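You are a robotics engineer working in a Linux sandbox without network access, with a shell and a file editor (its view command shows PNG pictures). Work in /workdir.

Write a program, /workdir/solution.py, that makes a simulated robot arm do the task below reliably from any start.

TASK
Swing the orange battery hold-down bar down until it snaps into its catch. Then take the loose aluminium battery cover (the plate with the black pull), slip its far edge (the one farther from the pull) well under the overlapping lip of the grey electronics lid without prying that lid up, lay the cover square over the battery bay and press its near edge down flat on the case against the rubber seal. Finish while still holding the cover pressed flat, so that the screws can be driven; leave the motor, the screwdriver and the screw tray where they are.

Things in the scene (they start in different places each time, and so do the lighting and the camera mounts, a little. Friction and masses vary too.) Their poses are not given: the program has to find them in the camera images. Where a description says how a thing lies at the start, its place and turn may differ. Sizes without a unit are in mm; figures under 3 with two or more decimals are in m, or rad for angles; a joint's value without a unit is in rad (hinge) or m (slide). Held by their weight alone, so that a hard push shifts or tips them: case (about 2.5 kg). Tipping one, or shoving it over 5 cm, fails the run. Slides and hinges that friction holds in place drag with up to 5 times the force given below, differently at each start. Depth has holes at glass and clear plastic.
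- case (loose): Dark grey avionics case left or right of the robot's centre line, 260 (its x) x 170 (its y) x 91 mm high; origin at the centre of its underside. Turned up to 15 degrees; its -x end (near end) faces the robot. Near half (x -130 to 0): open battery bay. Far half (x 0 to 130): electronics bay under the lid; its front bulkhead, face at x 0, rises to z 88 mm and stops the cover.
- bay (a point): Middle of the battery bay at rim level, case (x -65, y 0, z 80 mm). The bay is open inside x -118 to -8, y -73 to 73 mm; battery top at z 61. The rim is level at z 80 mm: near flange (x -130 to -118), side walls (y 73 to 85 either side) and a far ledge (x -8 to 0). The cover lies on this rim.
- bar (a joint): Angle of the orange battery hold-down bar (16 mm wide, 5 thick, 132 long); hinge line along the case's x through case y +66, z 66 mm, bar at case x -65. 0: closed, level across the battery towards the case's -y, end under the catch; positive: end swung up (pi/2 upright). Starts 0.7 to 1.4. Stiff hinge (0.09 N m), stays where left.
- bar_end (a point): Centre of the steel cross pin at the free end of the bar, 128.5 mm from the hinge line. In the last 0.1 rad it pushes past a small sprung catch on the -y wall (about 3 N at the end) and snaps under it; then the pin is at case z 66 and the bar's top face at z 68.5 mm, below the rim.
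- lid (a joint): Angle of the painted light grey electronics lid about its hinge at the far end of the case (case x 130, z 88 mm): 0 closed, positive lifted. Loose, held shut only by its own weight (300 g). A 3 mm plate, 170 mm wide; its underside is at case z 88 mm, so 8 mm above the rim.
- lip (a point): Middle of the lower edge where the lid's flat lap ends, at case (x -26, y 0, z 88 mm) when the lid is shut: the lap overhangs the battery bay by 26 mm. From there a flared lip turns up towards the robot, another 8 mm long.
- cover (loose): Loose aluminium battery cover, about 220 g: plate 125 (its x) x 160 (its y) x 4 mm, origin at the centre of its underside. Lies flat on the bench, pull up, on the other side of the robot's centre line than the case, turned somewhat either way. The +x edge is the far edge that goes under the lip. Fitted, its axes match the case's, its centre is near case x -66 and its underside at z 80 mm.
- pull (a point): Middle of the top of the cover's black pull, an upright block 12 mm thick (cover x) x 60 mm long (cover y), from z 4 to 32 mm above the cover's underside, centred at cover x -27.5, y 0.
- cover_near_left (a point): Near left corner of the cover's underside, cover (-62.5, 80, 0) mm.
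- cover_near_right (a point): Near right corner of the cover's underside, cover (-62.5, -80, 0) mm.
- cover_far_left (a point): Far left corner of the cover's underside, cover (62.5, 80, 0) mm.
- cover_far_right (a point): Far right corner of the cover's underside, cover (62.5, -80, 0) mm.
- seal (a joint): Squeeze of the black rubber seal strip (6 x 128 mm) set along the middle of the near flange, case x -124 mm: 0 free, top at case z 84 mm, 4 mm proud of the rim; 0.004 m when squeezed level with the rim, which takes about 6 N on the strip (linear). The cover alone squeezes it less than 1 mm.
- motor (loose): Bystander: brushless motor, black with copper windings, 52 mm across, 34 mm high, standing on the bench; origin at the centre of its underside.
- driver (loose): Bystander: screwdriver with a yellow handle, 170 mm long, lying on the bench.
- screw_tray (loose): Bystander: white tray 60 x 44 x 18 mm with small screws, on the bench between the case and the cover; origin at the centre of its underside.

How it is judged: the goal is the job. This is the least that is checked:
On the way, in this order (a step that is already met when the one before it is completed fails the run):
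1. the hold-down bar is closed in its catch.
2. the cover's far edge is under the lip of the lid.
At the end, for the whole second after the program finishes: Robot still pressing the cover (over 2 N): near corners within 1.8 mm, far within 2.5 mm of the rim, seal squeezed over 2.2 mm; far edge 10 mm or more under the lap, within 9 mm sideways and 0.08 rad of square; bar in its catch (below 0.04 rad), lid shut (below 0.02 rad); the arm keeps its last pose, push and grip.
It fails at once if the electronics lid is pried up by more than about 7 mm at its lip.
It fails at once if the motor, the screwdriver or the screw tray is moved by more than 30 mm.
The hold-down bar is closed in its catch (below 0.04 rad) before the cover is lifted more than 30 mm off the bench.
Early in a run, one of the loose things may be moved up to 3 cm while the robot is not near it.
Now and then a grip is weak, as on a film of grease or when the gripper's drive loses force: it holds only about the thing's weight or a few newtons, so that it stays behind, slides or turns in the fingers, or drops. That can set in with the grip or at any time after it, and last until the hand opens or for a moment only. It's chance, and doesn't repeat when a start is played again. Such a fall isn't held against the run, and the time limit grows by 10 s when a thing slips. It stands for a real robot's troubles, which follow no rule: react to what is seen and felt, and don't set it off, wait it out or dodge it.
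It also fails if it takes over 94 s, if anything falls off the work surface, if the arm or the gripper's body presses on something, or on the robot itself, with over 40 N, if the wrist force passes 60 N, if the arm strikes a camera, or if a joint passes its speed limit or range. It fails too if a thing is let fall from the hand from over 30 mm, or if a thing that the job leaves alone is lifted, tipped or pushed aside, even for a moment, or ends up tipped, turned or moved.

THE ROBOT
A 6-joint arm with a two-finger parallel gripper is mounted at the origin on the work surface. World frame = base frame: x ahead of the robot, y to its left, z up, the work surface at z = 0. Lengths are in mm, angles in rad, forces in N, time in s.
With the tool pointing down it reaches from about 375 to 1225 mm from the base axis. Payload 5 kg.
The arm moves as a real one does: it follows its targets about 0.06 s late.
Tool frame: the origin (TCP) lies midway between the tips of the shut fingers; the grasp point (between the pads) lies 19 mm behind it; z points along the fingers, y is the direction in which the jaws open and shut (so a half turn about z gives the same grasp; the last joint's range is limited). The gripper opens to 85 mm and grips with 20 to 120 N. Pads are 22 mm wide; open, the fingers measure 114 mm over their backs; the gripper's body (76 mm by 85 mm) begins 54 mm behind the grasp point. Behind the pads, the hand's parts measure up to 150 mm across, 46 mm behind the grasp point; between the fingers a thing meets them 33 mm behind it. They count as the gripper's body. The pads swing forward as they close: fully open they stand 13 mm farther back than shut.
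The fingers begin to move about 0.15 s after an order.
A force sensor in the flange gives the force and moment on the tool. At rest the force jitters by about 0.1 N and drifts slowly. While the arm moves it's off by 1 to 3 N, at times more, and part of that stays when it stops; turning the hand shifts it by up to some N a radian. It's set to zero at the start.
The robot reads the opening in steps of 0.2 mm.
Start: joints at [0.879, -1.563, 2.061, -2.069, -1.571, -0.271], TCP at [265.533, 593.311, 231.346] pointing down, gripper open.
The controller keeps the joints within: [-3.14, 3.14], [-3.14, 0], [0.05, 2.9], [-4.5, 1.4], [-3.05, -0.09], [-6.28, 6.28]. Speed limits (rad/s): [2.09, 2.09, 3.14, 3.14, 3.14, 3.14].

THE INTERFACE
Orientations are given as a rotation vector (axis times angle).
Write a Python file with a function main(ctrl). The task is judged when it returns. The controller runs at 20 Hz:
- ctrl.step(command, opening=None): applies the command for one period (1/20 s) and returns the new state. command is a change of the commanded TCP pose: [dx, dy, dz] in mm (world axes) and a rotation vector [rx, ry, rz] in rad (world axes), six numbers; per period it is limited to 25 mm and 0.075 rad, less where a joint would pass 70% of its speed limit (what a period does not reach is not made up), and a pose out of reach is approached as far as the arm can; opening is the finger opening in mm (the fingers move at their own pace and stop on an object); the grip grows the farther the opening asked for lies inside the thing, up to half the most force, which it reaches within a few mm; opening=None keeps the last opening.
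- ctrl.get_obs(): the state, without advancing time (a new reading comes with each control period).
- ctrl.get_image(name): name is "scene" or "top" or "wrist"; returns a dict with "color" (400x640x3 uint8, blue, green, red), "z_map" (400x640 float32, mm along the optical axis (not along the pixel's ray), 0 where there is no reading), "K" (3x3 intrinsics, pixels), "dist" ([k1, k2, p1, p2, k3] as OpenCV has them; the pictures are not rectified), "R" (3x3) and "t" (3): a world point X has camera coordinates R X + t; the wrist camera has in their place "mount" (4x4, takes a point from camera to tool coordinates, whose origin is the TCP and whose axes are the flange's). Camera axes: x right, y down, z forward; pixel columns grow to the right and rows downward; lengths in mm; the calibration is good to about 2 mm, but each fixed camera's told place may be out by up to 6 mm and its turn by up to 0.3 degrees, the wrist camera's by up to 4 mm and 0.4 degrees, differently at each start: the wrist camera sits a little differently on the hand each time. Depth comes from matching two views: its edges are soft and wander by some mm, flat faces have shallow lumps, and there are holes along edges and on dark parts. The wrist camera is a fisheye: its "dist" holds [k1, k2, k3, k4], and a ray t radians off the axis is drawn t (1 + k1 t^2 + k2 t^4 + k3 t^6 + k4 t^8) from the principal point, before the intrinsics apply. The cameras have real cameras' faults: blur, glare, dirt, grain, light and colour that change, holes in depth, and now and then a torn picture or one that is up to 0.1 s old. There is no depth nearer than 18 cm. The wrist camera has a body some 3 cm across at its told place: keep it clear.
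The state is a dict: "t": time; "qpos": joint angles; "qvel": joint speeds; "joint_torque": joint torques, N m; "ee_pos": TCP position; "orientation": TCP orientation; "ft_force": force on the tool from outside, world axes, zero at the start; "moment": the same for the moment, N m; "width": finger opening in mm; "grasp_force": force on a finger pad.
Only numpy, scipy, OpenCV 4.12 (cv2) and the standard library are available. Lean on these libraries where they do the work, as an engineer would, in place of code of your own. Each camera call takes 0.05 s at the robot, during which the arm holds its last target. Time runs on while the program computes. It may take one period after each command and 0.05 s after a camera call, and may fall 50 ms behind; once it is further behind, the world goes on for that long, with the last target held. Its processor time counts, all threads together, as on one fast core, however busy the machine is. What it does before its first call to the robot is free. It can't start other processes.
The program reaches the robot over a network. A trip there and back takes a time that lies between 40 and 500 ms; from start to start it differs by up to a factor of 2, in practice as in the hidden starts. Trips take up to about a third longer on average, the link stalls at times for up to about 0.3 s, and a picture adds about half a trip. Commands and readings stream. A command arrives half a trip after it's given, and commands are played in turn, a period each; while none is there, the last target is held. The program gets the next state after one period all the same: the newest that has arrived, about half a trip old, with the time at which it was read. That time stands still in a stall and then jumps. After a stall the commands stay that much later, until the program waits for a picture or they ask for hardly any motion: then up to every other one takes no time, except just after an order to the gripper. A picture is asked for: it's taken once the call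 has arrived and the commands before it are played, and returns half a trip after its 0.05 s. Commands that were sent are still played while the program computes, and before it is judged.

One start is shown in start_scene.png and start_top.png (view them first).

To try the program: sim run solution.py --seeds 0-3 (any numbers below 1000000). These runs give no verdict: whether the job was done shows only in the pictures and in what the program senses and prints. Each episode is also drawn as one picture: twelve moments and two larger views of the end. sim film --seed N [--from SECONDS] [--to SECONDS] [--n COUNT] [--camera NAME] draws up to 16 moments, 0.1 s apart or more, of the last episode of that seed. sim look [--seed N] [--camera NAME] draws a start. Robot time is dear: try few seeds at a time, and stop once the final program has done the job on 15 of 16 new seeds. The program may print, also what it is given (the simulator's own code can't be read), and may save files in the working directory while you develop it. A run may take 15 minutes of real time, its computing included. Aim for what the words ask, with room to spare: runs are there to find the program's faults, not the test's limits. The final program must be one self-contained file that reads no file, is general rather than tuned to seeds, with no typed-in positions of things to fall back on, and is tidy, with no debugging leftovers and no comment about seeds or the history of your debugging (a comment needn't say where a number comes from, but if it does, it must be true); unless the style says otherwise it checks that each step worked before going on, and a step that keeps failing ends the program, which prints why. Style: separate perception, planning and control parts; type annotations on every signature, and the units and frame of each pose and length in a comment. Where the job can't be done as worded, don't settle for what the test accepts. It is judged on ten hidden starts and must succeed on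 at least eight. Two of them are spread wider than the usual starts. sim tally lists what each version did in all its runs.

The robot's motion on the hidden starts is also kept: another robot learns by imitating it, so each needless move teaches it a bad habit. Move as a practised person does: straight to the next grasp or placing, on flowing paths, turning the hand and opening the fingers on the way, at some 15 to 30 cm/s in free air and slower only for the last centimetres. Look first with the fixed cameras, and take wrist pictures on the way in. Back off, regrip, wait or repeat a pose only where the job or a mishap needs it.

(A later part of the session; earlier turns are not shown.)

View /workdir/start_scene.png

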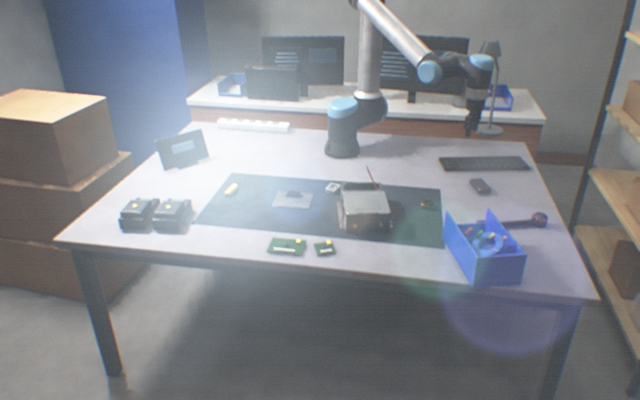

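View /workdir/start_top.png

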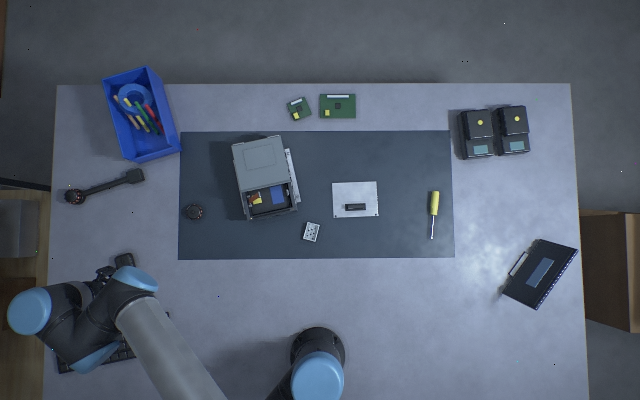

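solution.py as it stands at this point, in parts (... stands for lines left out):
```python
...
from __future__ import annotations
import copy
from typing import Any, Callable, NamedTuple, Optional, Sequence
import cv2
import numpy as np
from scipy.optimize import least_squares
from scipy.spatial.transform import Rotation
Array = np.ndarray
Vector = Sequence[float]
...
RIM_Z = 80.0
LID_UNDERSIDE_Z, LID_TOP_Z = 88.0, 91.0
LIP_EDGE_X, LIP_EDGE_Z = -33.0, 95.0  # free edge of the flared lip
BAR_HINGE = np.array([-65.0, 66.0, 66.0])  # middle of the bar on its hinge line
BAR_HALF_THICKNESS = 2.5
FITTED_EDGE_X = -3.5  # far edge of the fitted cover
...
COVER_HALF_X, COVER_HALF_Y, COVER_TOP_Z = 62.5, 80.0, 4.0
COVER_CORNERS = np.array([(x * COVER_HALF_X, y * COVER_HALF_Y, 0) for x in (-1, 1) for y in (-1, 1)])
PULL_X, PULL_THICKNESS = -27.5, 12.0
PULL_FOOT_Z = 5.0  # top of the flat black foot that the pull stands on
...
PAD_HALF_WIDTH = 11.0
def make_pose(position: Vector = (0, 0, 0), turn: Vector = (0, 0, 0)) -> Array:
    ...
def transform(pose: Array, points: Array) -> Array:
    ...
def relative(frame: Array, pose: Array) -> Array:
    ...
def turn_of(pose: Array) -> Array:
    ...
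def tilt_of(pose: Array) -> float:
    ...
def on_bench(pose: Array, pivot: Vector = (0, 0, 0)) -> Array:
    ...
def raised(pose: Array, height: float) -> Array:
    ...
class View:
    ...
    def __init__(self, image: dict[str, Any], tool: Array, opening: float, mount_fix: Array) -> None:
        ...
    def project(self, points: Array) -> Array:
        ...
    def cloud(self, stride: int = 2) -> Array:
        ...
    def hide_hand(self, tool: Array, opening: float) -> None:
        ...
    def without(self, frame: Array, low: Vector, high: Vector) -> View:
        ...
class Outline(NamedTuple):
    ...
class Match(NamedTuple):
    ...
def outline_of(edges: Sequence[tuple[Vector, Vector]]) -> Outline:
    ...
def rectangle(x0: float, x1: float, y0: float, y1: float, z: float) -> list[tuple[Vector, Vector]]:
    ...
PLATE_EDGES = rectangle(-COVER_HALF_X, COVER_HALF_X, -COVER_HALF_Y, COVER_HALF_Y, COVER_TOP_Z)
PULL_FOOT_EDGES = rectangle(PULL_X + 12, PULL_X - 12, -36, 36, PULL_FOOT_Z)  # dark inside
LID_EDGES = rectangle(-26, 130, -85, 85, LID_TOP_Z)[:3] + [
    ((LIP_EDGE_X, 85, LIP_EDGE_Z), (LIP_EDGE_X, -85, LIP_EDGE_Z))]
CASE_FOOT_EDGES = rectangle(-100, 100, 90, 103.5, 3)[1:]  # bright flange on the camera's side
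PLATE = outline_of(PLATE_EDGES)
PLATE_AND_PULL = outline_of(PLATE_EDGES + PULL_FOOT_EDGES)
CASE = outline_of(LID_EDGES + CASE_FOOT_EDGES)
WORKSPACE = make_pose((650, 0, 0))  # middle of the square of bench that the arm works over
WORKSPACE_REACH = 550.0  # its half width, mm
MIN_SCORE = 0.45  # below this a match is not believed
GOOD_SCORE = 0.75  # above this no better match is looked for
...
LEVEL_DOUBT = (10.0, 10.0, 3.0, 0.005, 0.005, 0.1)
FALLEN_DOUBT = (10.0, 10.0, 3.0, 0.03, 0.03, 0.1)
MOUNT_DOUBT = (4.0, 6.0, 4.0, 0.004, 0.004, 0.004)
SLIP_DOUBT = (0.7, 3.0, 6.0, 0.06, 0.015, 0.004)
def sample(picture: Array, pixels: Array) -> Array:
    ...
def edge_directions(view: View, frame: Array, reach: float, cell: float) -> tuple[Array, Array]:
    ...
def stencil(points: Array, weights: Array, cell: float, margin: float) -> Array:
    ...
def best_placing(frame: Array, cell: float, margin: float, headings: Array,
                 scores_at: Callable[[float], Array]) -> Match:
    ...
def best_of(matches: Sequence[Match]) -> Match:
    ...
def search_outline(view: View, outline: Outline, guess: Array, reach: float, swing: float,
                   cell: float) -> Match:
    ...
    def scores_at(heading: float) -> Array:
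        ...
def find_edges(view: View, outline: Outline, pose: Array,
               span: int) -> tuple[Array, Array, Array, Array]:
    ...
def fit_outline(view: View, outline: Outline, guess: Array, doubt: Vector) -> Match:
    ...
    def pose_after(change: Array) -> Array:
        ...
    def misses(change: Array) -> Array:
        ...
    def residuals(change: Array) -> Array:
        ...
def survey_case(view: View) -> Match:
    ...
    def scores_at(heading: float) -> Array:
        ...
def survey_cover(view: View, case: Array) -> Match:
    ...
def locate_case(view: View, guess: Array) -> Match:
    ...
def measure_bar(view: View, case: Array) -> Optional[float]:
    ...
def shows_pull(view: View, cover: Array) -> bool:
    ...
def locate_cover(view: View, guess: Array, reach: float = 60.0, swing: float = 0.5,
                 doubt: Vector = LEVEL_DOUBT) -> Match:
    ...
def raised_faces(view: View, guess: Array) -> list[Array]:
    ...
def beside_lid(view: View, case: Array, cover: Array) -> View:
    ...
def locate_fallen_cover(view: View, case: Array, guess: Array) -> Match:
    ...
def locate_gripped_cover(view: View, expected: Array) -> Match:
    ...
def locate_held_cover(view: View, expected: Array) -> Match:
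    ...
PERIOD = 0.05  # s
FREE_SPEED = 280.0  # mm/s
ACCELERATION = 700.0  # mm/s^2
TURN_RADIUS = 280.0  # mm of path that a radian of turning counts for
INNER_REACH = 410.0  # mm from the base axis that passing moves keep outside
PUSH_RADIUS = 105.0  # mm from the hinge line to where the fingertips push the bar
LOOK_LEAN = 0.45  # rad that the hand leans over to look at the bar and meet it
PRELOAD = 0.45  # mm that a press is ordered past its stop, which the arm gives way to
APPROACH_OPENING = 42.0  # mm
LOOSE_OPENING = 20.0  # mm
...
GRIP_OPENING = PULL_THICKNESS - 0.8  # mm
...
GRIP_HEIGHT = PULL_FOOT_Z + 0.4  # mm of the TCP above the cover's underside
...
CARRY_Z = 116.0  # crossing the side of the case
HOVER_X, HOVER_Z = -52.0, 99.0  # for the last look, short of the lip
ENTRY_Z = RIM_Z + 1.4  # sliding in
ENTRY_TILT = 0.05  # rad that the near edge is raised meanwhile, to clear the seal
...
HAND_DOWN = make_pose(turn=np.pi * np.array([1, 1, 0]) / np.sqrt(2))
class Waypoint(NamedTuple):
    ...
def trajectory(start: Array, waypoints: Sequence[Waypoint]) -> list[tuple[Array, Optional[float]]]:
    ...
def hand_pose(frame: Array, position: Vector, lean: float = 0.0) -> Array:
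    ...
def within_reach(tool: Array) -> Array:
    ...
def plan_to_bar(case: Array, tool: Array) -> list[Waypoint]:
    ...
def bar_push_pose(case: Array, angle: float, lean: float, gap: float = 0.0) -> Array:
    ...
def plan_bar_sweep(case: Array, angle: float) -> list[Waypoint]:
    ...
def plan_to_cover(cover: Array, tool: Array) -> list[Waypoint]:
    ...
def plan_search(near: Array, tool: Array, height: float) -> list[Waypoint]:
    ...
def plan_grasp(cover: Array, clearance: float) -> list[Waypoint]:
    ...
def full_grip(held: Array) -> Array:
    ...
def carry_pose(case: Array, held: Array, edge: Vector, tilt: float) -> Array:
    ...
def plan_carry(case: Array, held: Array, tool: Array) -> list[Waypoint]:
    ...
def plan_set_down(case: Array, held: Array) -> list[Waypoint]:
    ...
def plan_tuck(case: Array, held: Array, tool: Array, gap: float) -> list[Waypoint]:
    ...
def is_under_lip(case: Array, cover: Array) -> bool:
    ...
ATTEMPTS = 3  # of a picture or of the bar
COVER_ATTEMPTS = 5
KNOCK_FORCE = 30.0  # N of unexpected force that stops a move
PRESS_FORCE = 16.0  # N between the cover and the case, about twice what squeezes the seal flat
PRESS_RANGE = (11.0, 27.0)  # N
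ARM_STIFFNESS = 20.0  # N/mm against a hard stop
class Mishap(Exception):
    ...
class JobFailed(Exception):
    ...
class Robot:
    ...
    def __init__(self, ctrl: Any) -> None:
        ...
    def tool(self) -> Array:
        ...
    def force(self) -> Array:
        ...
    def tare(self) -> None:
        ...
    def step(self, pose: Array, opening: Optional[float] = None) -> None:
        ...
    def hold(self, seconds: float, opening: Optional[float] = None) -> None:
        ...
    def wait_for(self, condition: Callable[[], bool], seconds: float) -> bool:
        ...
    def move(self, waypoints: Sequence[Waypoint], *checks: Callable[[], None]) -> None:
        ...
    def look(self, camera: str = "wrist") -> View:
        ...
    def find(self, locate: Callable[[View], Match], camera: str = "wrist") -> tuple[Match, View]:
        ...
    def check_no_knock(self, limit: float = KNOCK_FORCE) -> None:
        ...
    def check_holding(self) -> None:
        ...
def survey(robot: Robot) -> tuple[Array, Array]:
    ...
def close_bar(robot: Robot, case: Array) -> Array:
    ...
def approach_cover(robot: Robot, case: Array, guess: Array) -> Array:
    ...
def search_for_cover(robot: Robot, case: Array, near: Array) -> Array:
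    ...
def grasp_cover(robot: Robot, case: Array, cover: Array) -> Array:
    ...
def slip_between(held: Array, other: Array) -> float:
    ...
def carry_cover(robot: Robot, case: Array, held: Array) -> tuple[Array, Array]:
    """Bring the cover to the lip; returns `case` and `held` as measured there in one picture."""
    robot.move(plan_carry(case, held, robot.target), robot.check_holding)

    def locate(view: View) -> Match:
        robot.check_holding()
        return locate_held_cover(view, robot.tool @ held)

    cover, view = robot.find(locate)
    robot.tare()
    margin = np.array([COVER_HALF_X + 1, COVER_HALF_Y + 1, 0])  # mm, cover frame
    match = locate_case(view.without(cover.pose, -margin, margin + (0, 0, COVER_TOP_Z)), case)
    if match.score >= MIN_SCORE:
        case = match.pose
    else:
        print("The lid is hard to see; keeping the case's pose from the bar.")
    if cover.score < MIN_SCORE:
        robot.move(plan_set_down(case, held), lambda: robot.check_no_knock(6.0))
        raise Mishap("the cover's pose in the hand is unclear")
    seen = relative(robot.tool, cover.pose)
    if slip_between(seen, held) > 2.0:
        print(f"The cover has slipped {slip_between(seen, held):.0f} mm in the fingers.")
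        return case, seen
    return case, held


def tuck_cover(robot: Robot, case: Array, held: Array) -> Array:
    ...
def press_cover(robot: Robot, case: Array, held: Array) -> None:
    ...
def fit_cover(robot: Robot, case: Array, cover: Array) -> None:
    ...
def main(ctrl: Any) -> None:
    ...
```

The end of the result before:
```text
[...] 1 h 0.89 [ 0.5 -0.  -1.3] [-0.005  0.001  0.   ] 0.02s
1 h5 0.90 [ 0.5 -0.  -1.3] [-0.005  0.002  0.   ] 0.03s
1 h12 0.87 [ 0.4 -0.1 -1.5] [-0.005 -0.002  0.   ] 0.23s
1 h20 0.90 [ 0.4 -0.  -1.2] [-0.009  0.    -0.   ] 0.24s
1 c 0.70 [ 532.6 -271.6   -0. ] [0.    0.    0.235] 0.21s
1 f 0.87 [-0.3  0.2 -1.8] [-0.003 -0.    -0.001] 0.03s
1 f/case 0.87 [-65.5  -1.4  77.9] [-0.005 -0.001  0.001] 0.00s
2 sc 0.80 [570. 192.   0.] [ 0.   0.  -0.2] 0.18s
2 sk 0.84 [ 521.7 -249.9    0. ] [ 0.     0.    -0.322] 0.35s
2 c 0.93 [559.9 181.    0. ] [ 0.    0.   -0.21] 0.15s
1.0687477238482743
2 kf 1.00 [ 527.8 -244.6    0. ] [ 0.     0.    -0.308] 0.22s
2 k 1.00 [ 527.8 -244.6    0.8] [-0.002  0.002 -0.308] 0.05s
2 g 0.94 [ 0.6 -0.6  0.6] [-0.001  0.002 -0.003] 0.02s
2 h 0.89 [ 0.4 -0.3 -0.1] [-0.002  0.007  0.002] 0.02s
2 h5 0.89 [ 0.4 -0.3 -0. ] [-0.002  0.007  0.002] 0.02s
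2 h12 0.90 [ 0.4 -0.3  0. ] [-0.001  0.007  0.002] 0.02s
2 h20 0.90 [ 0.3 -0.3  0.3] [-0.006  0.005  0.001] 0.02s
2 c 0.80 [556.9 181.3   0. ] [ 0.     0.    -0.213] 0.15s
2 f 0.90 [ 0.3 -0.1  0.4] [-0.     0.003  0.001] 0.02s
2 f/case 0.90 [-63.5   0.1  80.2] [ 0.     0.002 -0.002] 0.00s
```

```bash
cd /workdir; sed -i 's/if slip_between(seen, held) > 2.0:/if slip_between(seen, held) > 3.0:/' solution.py; cat solution.py dev/rec.py > dev/run.py; sim run dev/run.py --seeds 3-8
```

```text
seed 3: ran (56.78 s, 2.17 s of it while the program computed)
  peaks (forces smoothed over 0.04 s; joint_speed as a share of its limit): {'wrist_N': 17.75, 'joint_speed': 0.29}
  printed:
    log data/r003_7200.pkl
      survey_case 0.84 [ 554. -144.    0.] [0.   0.   0.05]
      survey_cover 0.86 [598.3 123.9   0. ] [ 0.     0.    -0.262]
      locate_case 0.91 [ 550.9 -138.9    0. ] [0.    0.    0.049]
      measure_bar 1.0336924327063182
      locate_cover 1.00 [619.3 119.1   1.6] [-0.001  0.002 -0.235]
      locate_gripped_cover 1.00  d [0.1 0.5 2.8] [0.    0.    0.002] slip 2.9
      locate_held_cover 0.92  d [ 0.2 -0.3 -0.4] [-0.005  0.002 -0.   ] slip 1.0
      locate_case 0.72 [ 549.9 -139.     0. ] [0.    0.    0.043]
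      locate_held_cover 0.90  d [ 0.2 -0.3  0.5] [-0.029  0.006  0.002] slip 3.2
    Fitting the cover: the cover is not seated (far edge at case x -3.2 mm, -0.2 mm aside, highest corner 2.9 mm above the rim, pressed with 11 N).
      locate_cover 1.00 [ 477.4 -143.5   81.4] [-0.005 -0.002  0.036]
      locate_cover 1.00 [ 477.3 -143.4   80.9] [-0.01   0.     0.038]
      locate_cover 1.00 [ 477.5 -143.5   81.9] [-0.001  0.002  0.036]
      locate_cover 0.67 [ 452.  -128.9    1.5] [0.    0.    0.034]
      locate_fallen_cover 1.00 [ 477.4 -143.5   81.4] [-0.005 -0.002  0.036]
      locate_held_cover 0.90  d [-0.   0.6  1.7] [-0.021  0.006  0.003] slip 3.7
      locate_held_cover 0.90  d [ 0.2 -0.2  1.2] [-0.029  0.006  0.002] slip 4.0
    Fitting the cover: the cover is not seated (far edge at case x -2.9 mm, -0.4 mm aside, highest corner 3.2 mm above the rim, pressed with 16 N).
      locate_cover 1.00 [ 476.3 -143.5   81.5] [-0.003 -0.005  0.036]
      locate_cover 1.00 [ 476.3 -143.4   81. ] [-0.008 -0.002  0.037]
      locate_cover 1.00 [ 476.4 -143.6   81.9] [ 0.    -0.005  0.035]
      locate_cover 0.62 [ 447.5 -126.9   -5.5] [-0.    -0.     0.037]
      locate_fallen_cover 1.00 [ 476.3 -143.5   81.5] [-0.003 -0.005  0.036]
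      locate_held_cover 0.90  d [-0.1  0.6  1.6] [-0.023  0.006  0.003] slip 3.8
      locate_held_cover 0.90  d [ 0.2 -0.1  1.2] [-0.029  0.006  0.002] slip 3.9
    Fitting the cover: the cover is not seated (far edge at case x -2.9 mm, -0.3 mm aside, highest corner 3.2 mm above the rim, pressed with 16 N).
      locate_cover 1.00 [ 476.7 -143.5   81.4] [-0.005 -0.003  0.036]
      locate_cover 1.00 [ 476.6 -143.5   80.9] [-0.01  -0.001  0.037]
      locate_cover 1.00 [ 476.7 -143.6   81.8] [-0.002 -0.003  0.035]
      locate_cover 0.64 [ 447.6 -126.7   -6.3] [-0.    -0.001  0.035]
      locate_fallen_cover 1.00 [ 476.7 -143.5   81.4] [-0.005 -0.003  0.036]
      locate_held_cover 0.90  d [-0.   0.6  1.6] [-0.02   0.006  0.003] slip 3.6
      locate_held_cover 0.90  d [ 0.2 -0.1  1.2] [-0.029  0.006  0.002] slip 4.0
    Fitting the cover: the cover is not seated (far edge at case x -2.9 mm, -0.3 mm aside, highest corner 3.2 mm above the rim, pressed with 15 N).
      locate_cover 1.00 [ 476.3 -143.6   81.6] [-0.001 -0.007  0.035]
      locate_cover 1.00 [ 476.3 -143.5   81.1] [-0.006 -0.004  0.037]
      locate_cover 1.00 [ 476.3 -143.8   82.2] [ 0.007 -0.011  0.033]
      locate_cover 0.62 [ 447.5 -127.    -5.4] [-0.    -0.     0.037]
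      locate_fallen_cover 1.00 [ 476.3 -143.6   81.6] [-0.001 -0.007  0.035]
      locate_held_cover 0.90  d [-0.   0.8  1.7] [-0.024  0.006  0.003] slip 4.0
      locate_held_cover 0.90  d [ 0.2 -0.1  1.2] [-0.03   0.006  0.002] slip 4.0
    Fitting the cover: the cover is not seated (far edge at case x -2.9 mm, -0.3 mm aside, highest corner 3.3 mm above the rim, pressed with 16 N).
    Stopped: the cover could not be fitted.
seed 4: ran (17.47 s, 0.62 s of it while the program computed)
  peaks (forces smoothed over 0.04 s; joint_speed as a share of its limit): {'wrist_N': 13.52, 'joint_speed': 0.27}
  printed:
    log data/r005_7201.pkl
      survey_case 0.87 [634. 128.   0.] [ 0.    0.   -0.25]
      survey_cover 0.88 [ 536. -198.    0.] [ 0.     0.    -0.262]
      locate_case 0.88 [629.2 125.4  -0. ] [ 0.     0.    -0.209]
      measure_bar 1.0322424368601895
      locate_cover 1.00 [ 559.7 -207.6   -0.7] [-0.001  0.    -0.234]
      locate_gripped_cover 0.94  d [-0.5  0.3 -1.3] [-0.001  0.     0.003] slip 1.7
      locate_held_cover 0.94  d [-0.  -0.  -0.2] [-0.012 -0.009 -0.001] slip 1.7
      locate_case 0.70 [628.9 127.7   0. ] [ 0.     0.    -0.218]
      locate_held_cover 0.90  d [-0.3  0.1 -1.8] [-0.02   0.003  0.001] slip 3.6
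    Cover fitted: far edge at case x -3.5 mm, 0.2 mm aside, highest corner -0.0 mm above the rim, pressed with 14 N.
seed 5: ran (20.43 s, 0.62 s of it while the program computed)
  peaks (forces smoothed over 0.04 s; joint_speed as a share of its limit): {'wrist_N': 14.71, 'joint_speed': 0.3}
  printed:
    log data/r006_7203.pkl
      survey_case 0.84 [ 506. -248.    0.] [ 0.    0.   -0.15]
      survey_cover 0.85 [608. 144.   0.] [ 0.     0.    -0.714]
      locate_case 0.93 [ 502.1 -246.4    0. ] [ 0.     0.    -0.108]
      measure_bar 1.0253384069005813
      locate_cover 1.00 [585.7 157.5  -0.7] [-0.001  0.    -0.697]
      locate_gripped_cover 0.95  d [0.9 0.2 0.2] [-0.    -0.    -0.002] slip 1.1
      locate_held_cover 0.92  d [ 0.4  0.  -1. ] [-0.005  0.006 -0.002] slip 1.8
      locate_case 0.88 [ 500.4 -244.8    0. ] [ 0.     0.    -0.112]
      locate_held_cover 0.90  d [ 0.3  0.1 -0.2] [-0.007  0.007 -0.001] slip 1.3
    Cover fitted: far edge at case x -3.3 mm, -0.2 mm aside, highest corner -0.1 mm above the rim, pressed with 11 N.
seed 6: ran (20.12 s, 0.62 s of it while the program computed)
  peaks (forces smoothed over 0.04 s; joint_speed as a share of its limit): {'wrist_N': 14.43, 'joint_speed': 0.27}
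  printed:
    log data/r004_7204.pkl
      survey_case 0.83 [594. 192.   0.] [ 0.    0.   -0.05]
      survey_cover 0.87 [ 595.6 -207.     0. ] [0.    0.    0.131]
      locate_case 0.89 [593.5 192.1   0. ] [ 0.     0.    -0.059]
      measure_bar 0.7844758376154928
      locate_cover 1.00 [ 620.2 -209.8    3.7] [-0.001  0.001  0.096]
      locate_gripped_cover 0.90  d [0.7 0.9 4.6] [-0.    -0.001  0.001] slip 4.9
      locate_held_cover 0.94  d [-0.  -0.2 -0.2] [-0.007 -0.013  0.001] slip 1.6
      locate_case 0.68 [591.2 192.3   0. ] [ 0.     0.    -0.064]
      locate_held_cover 0.90  d [-0.5 -0.  -2.4] [-0.001 -0.004  0.001] slip 2.8
    Cover fitted: far edge at case x -3.1 mm, 0.1 mm aside, highest corner -0.1 mm above the rim, pressed with 16 N.
seed 7: ran (19.34 s, 0.63 s of it while the program computed)
  peaks (forces smoothed over 0.04 s; joint_speed as a share of its limit): {'wrist_N': 16.0, 'joint_speed': 0.3}
  printed:
    log data/r007_8376.pkl
      survey_case 0.83 [ 522. -208.    0.] [ 0.    0.   -0.15]
      survey_cover 0.86 [492.9 146.8   0. ] [0.    0.    0.393]
      locate_case 0.90 [ 511.9 -202.6    0. ] [ 0.     0.    -0.131]
      measure_bar 0.9427104118362638
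      locate_cover 1.00 [479.5 139.    1.9] [-0.002 -0.     0.422]
      locate_gripped_cover 0.92  d [-0.9  1.1  2.7] [-0.    -0.002  0.001] slip 3.2
      locate_held_cover 0.89  d [ 0.1  0.1 -1.2] [-0.01   0.004  0.003] slip 2.2
      locate_case 0.79 [ 510.8 -201.4    0. ] [ 0.     0.    -0.136]
      locate_held_cover 0.82  d [ 0.2 -0.1  0.2] [-0.005  0.     0.001] slip 0.7
    Cover fitted: far edge at case x -3.2 mm, -0.2 mm aside, highest corner 0.1 mm above the rim, pressed with 16 N.
seed 8: ran (20.57 s, 0.73 s of it while the program computed)
  peaks (forces smoothed over 0.04 s; joint_speed as a share of its limit): {'wrist_N': 19.61, 'joint_speed': 0.29}
  printed:
    log data/r008_8530.pkl
      survey_case 0.82 [538. 216.   0.] [0.   0.   0.15]
      survey_cover 0.89 [ 563.2 -292.9    0. ] [ 0.     0.    -0.393]
      locate_case 0.94 [532.8 214.1   0. ] [0.    0.    0.155]
      measure_bar 0.8946455246963101
      locate_cover 1.00 [ 576.7 -289.8    2.6] [-0.003  0.003 -0.431]
      locate_gripped_cover 0.88  d [-1.4  0.9  2.6] [-0.001 -0.    -0.002] slip 3.3
      locate_held_cover 0.89  d [-0.3 -0.1  0.1] [-0.013 -0.015 -0.002] slip 2.1
      locate_case 0.76 [536.9 215.4   0. ] [0.   0.   0.15]
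      locate_held_cover 0.90  d [-0.6  0.  -0.8] [-0.027 -0.003  0.001] slip 3.2
    Cover fitted: far edge at case x -4.1 mm, 0.1 mm aside, highest corner 1.4 mm above the rim, pressed with 18 N.
seed 3 drawn, picture: /workdir/pics/film_12_3.png
seed 4 drawn, picture: /workdir/pics/film_12_4.png
seed 5 drawn, picture: /workdir/pics/film_12_5.png
seed 6 drawn, picture: /workdir/pics/film_12_6.png
seed 7 drawn, picture: /workdir/pics/film_12_7.png
seed 8 drawn, picture: /workdir/pics/film_12_8.png
6 run
```

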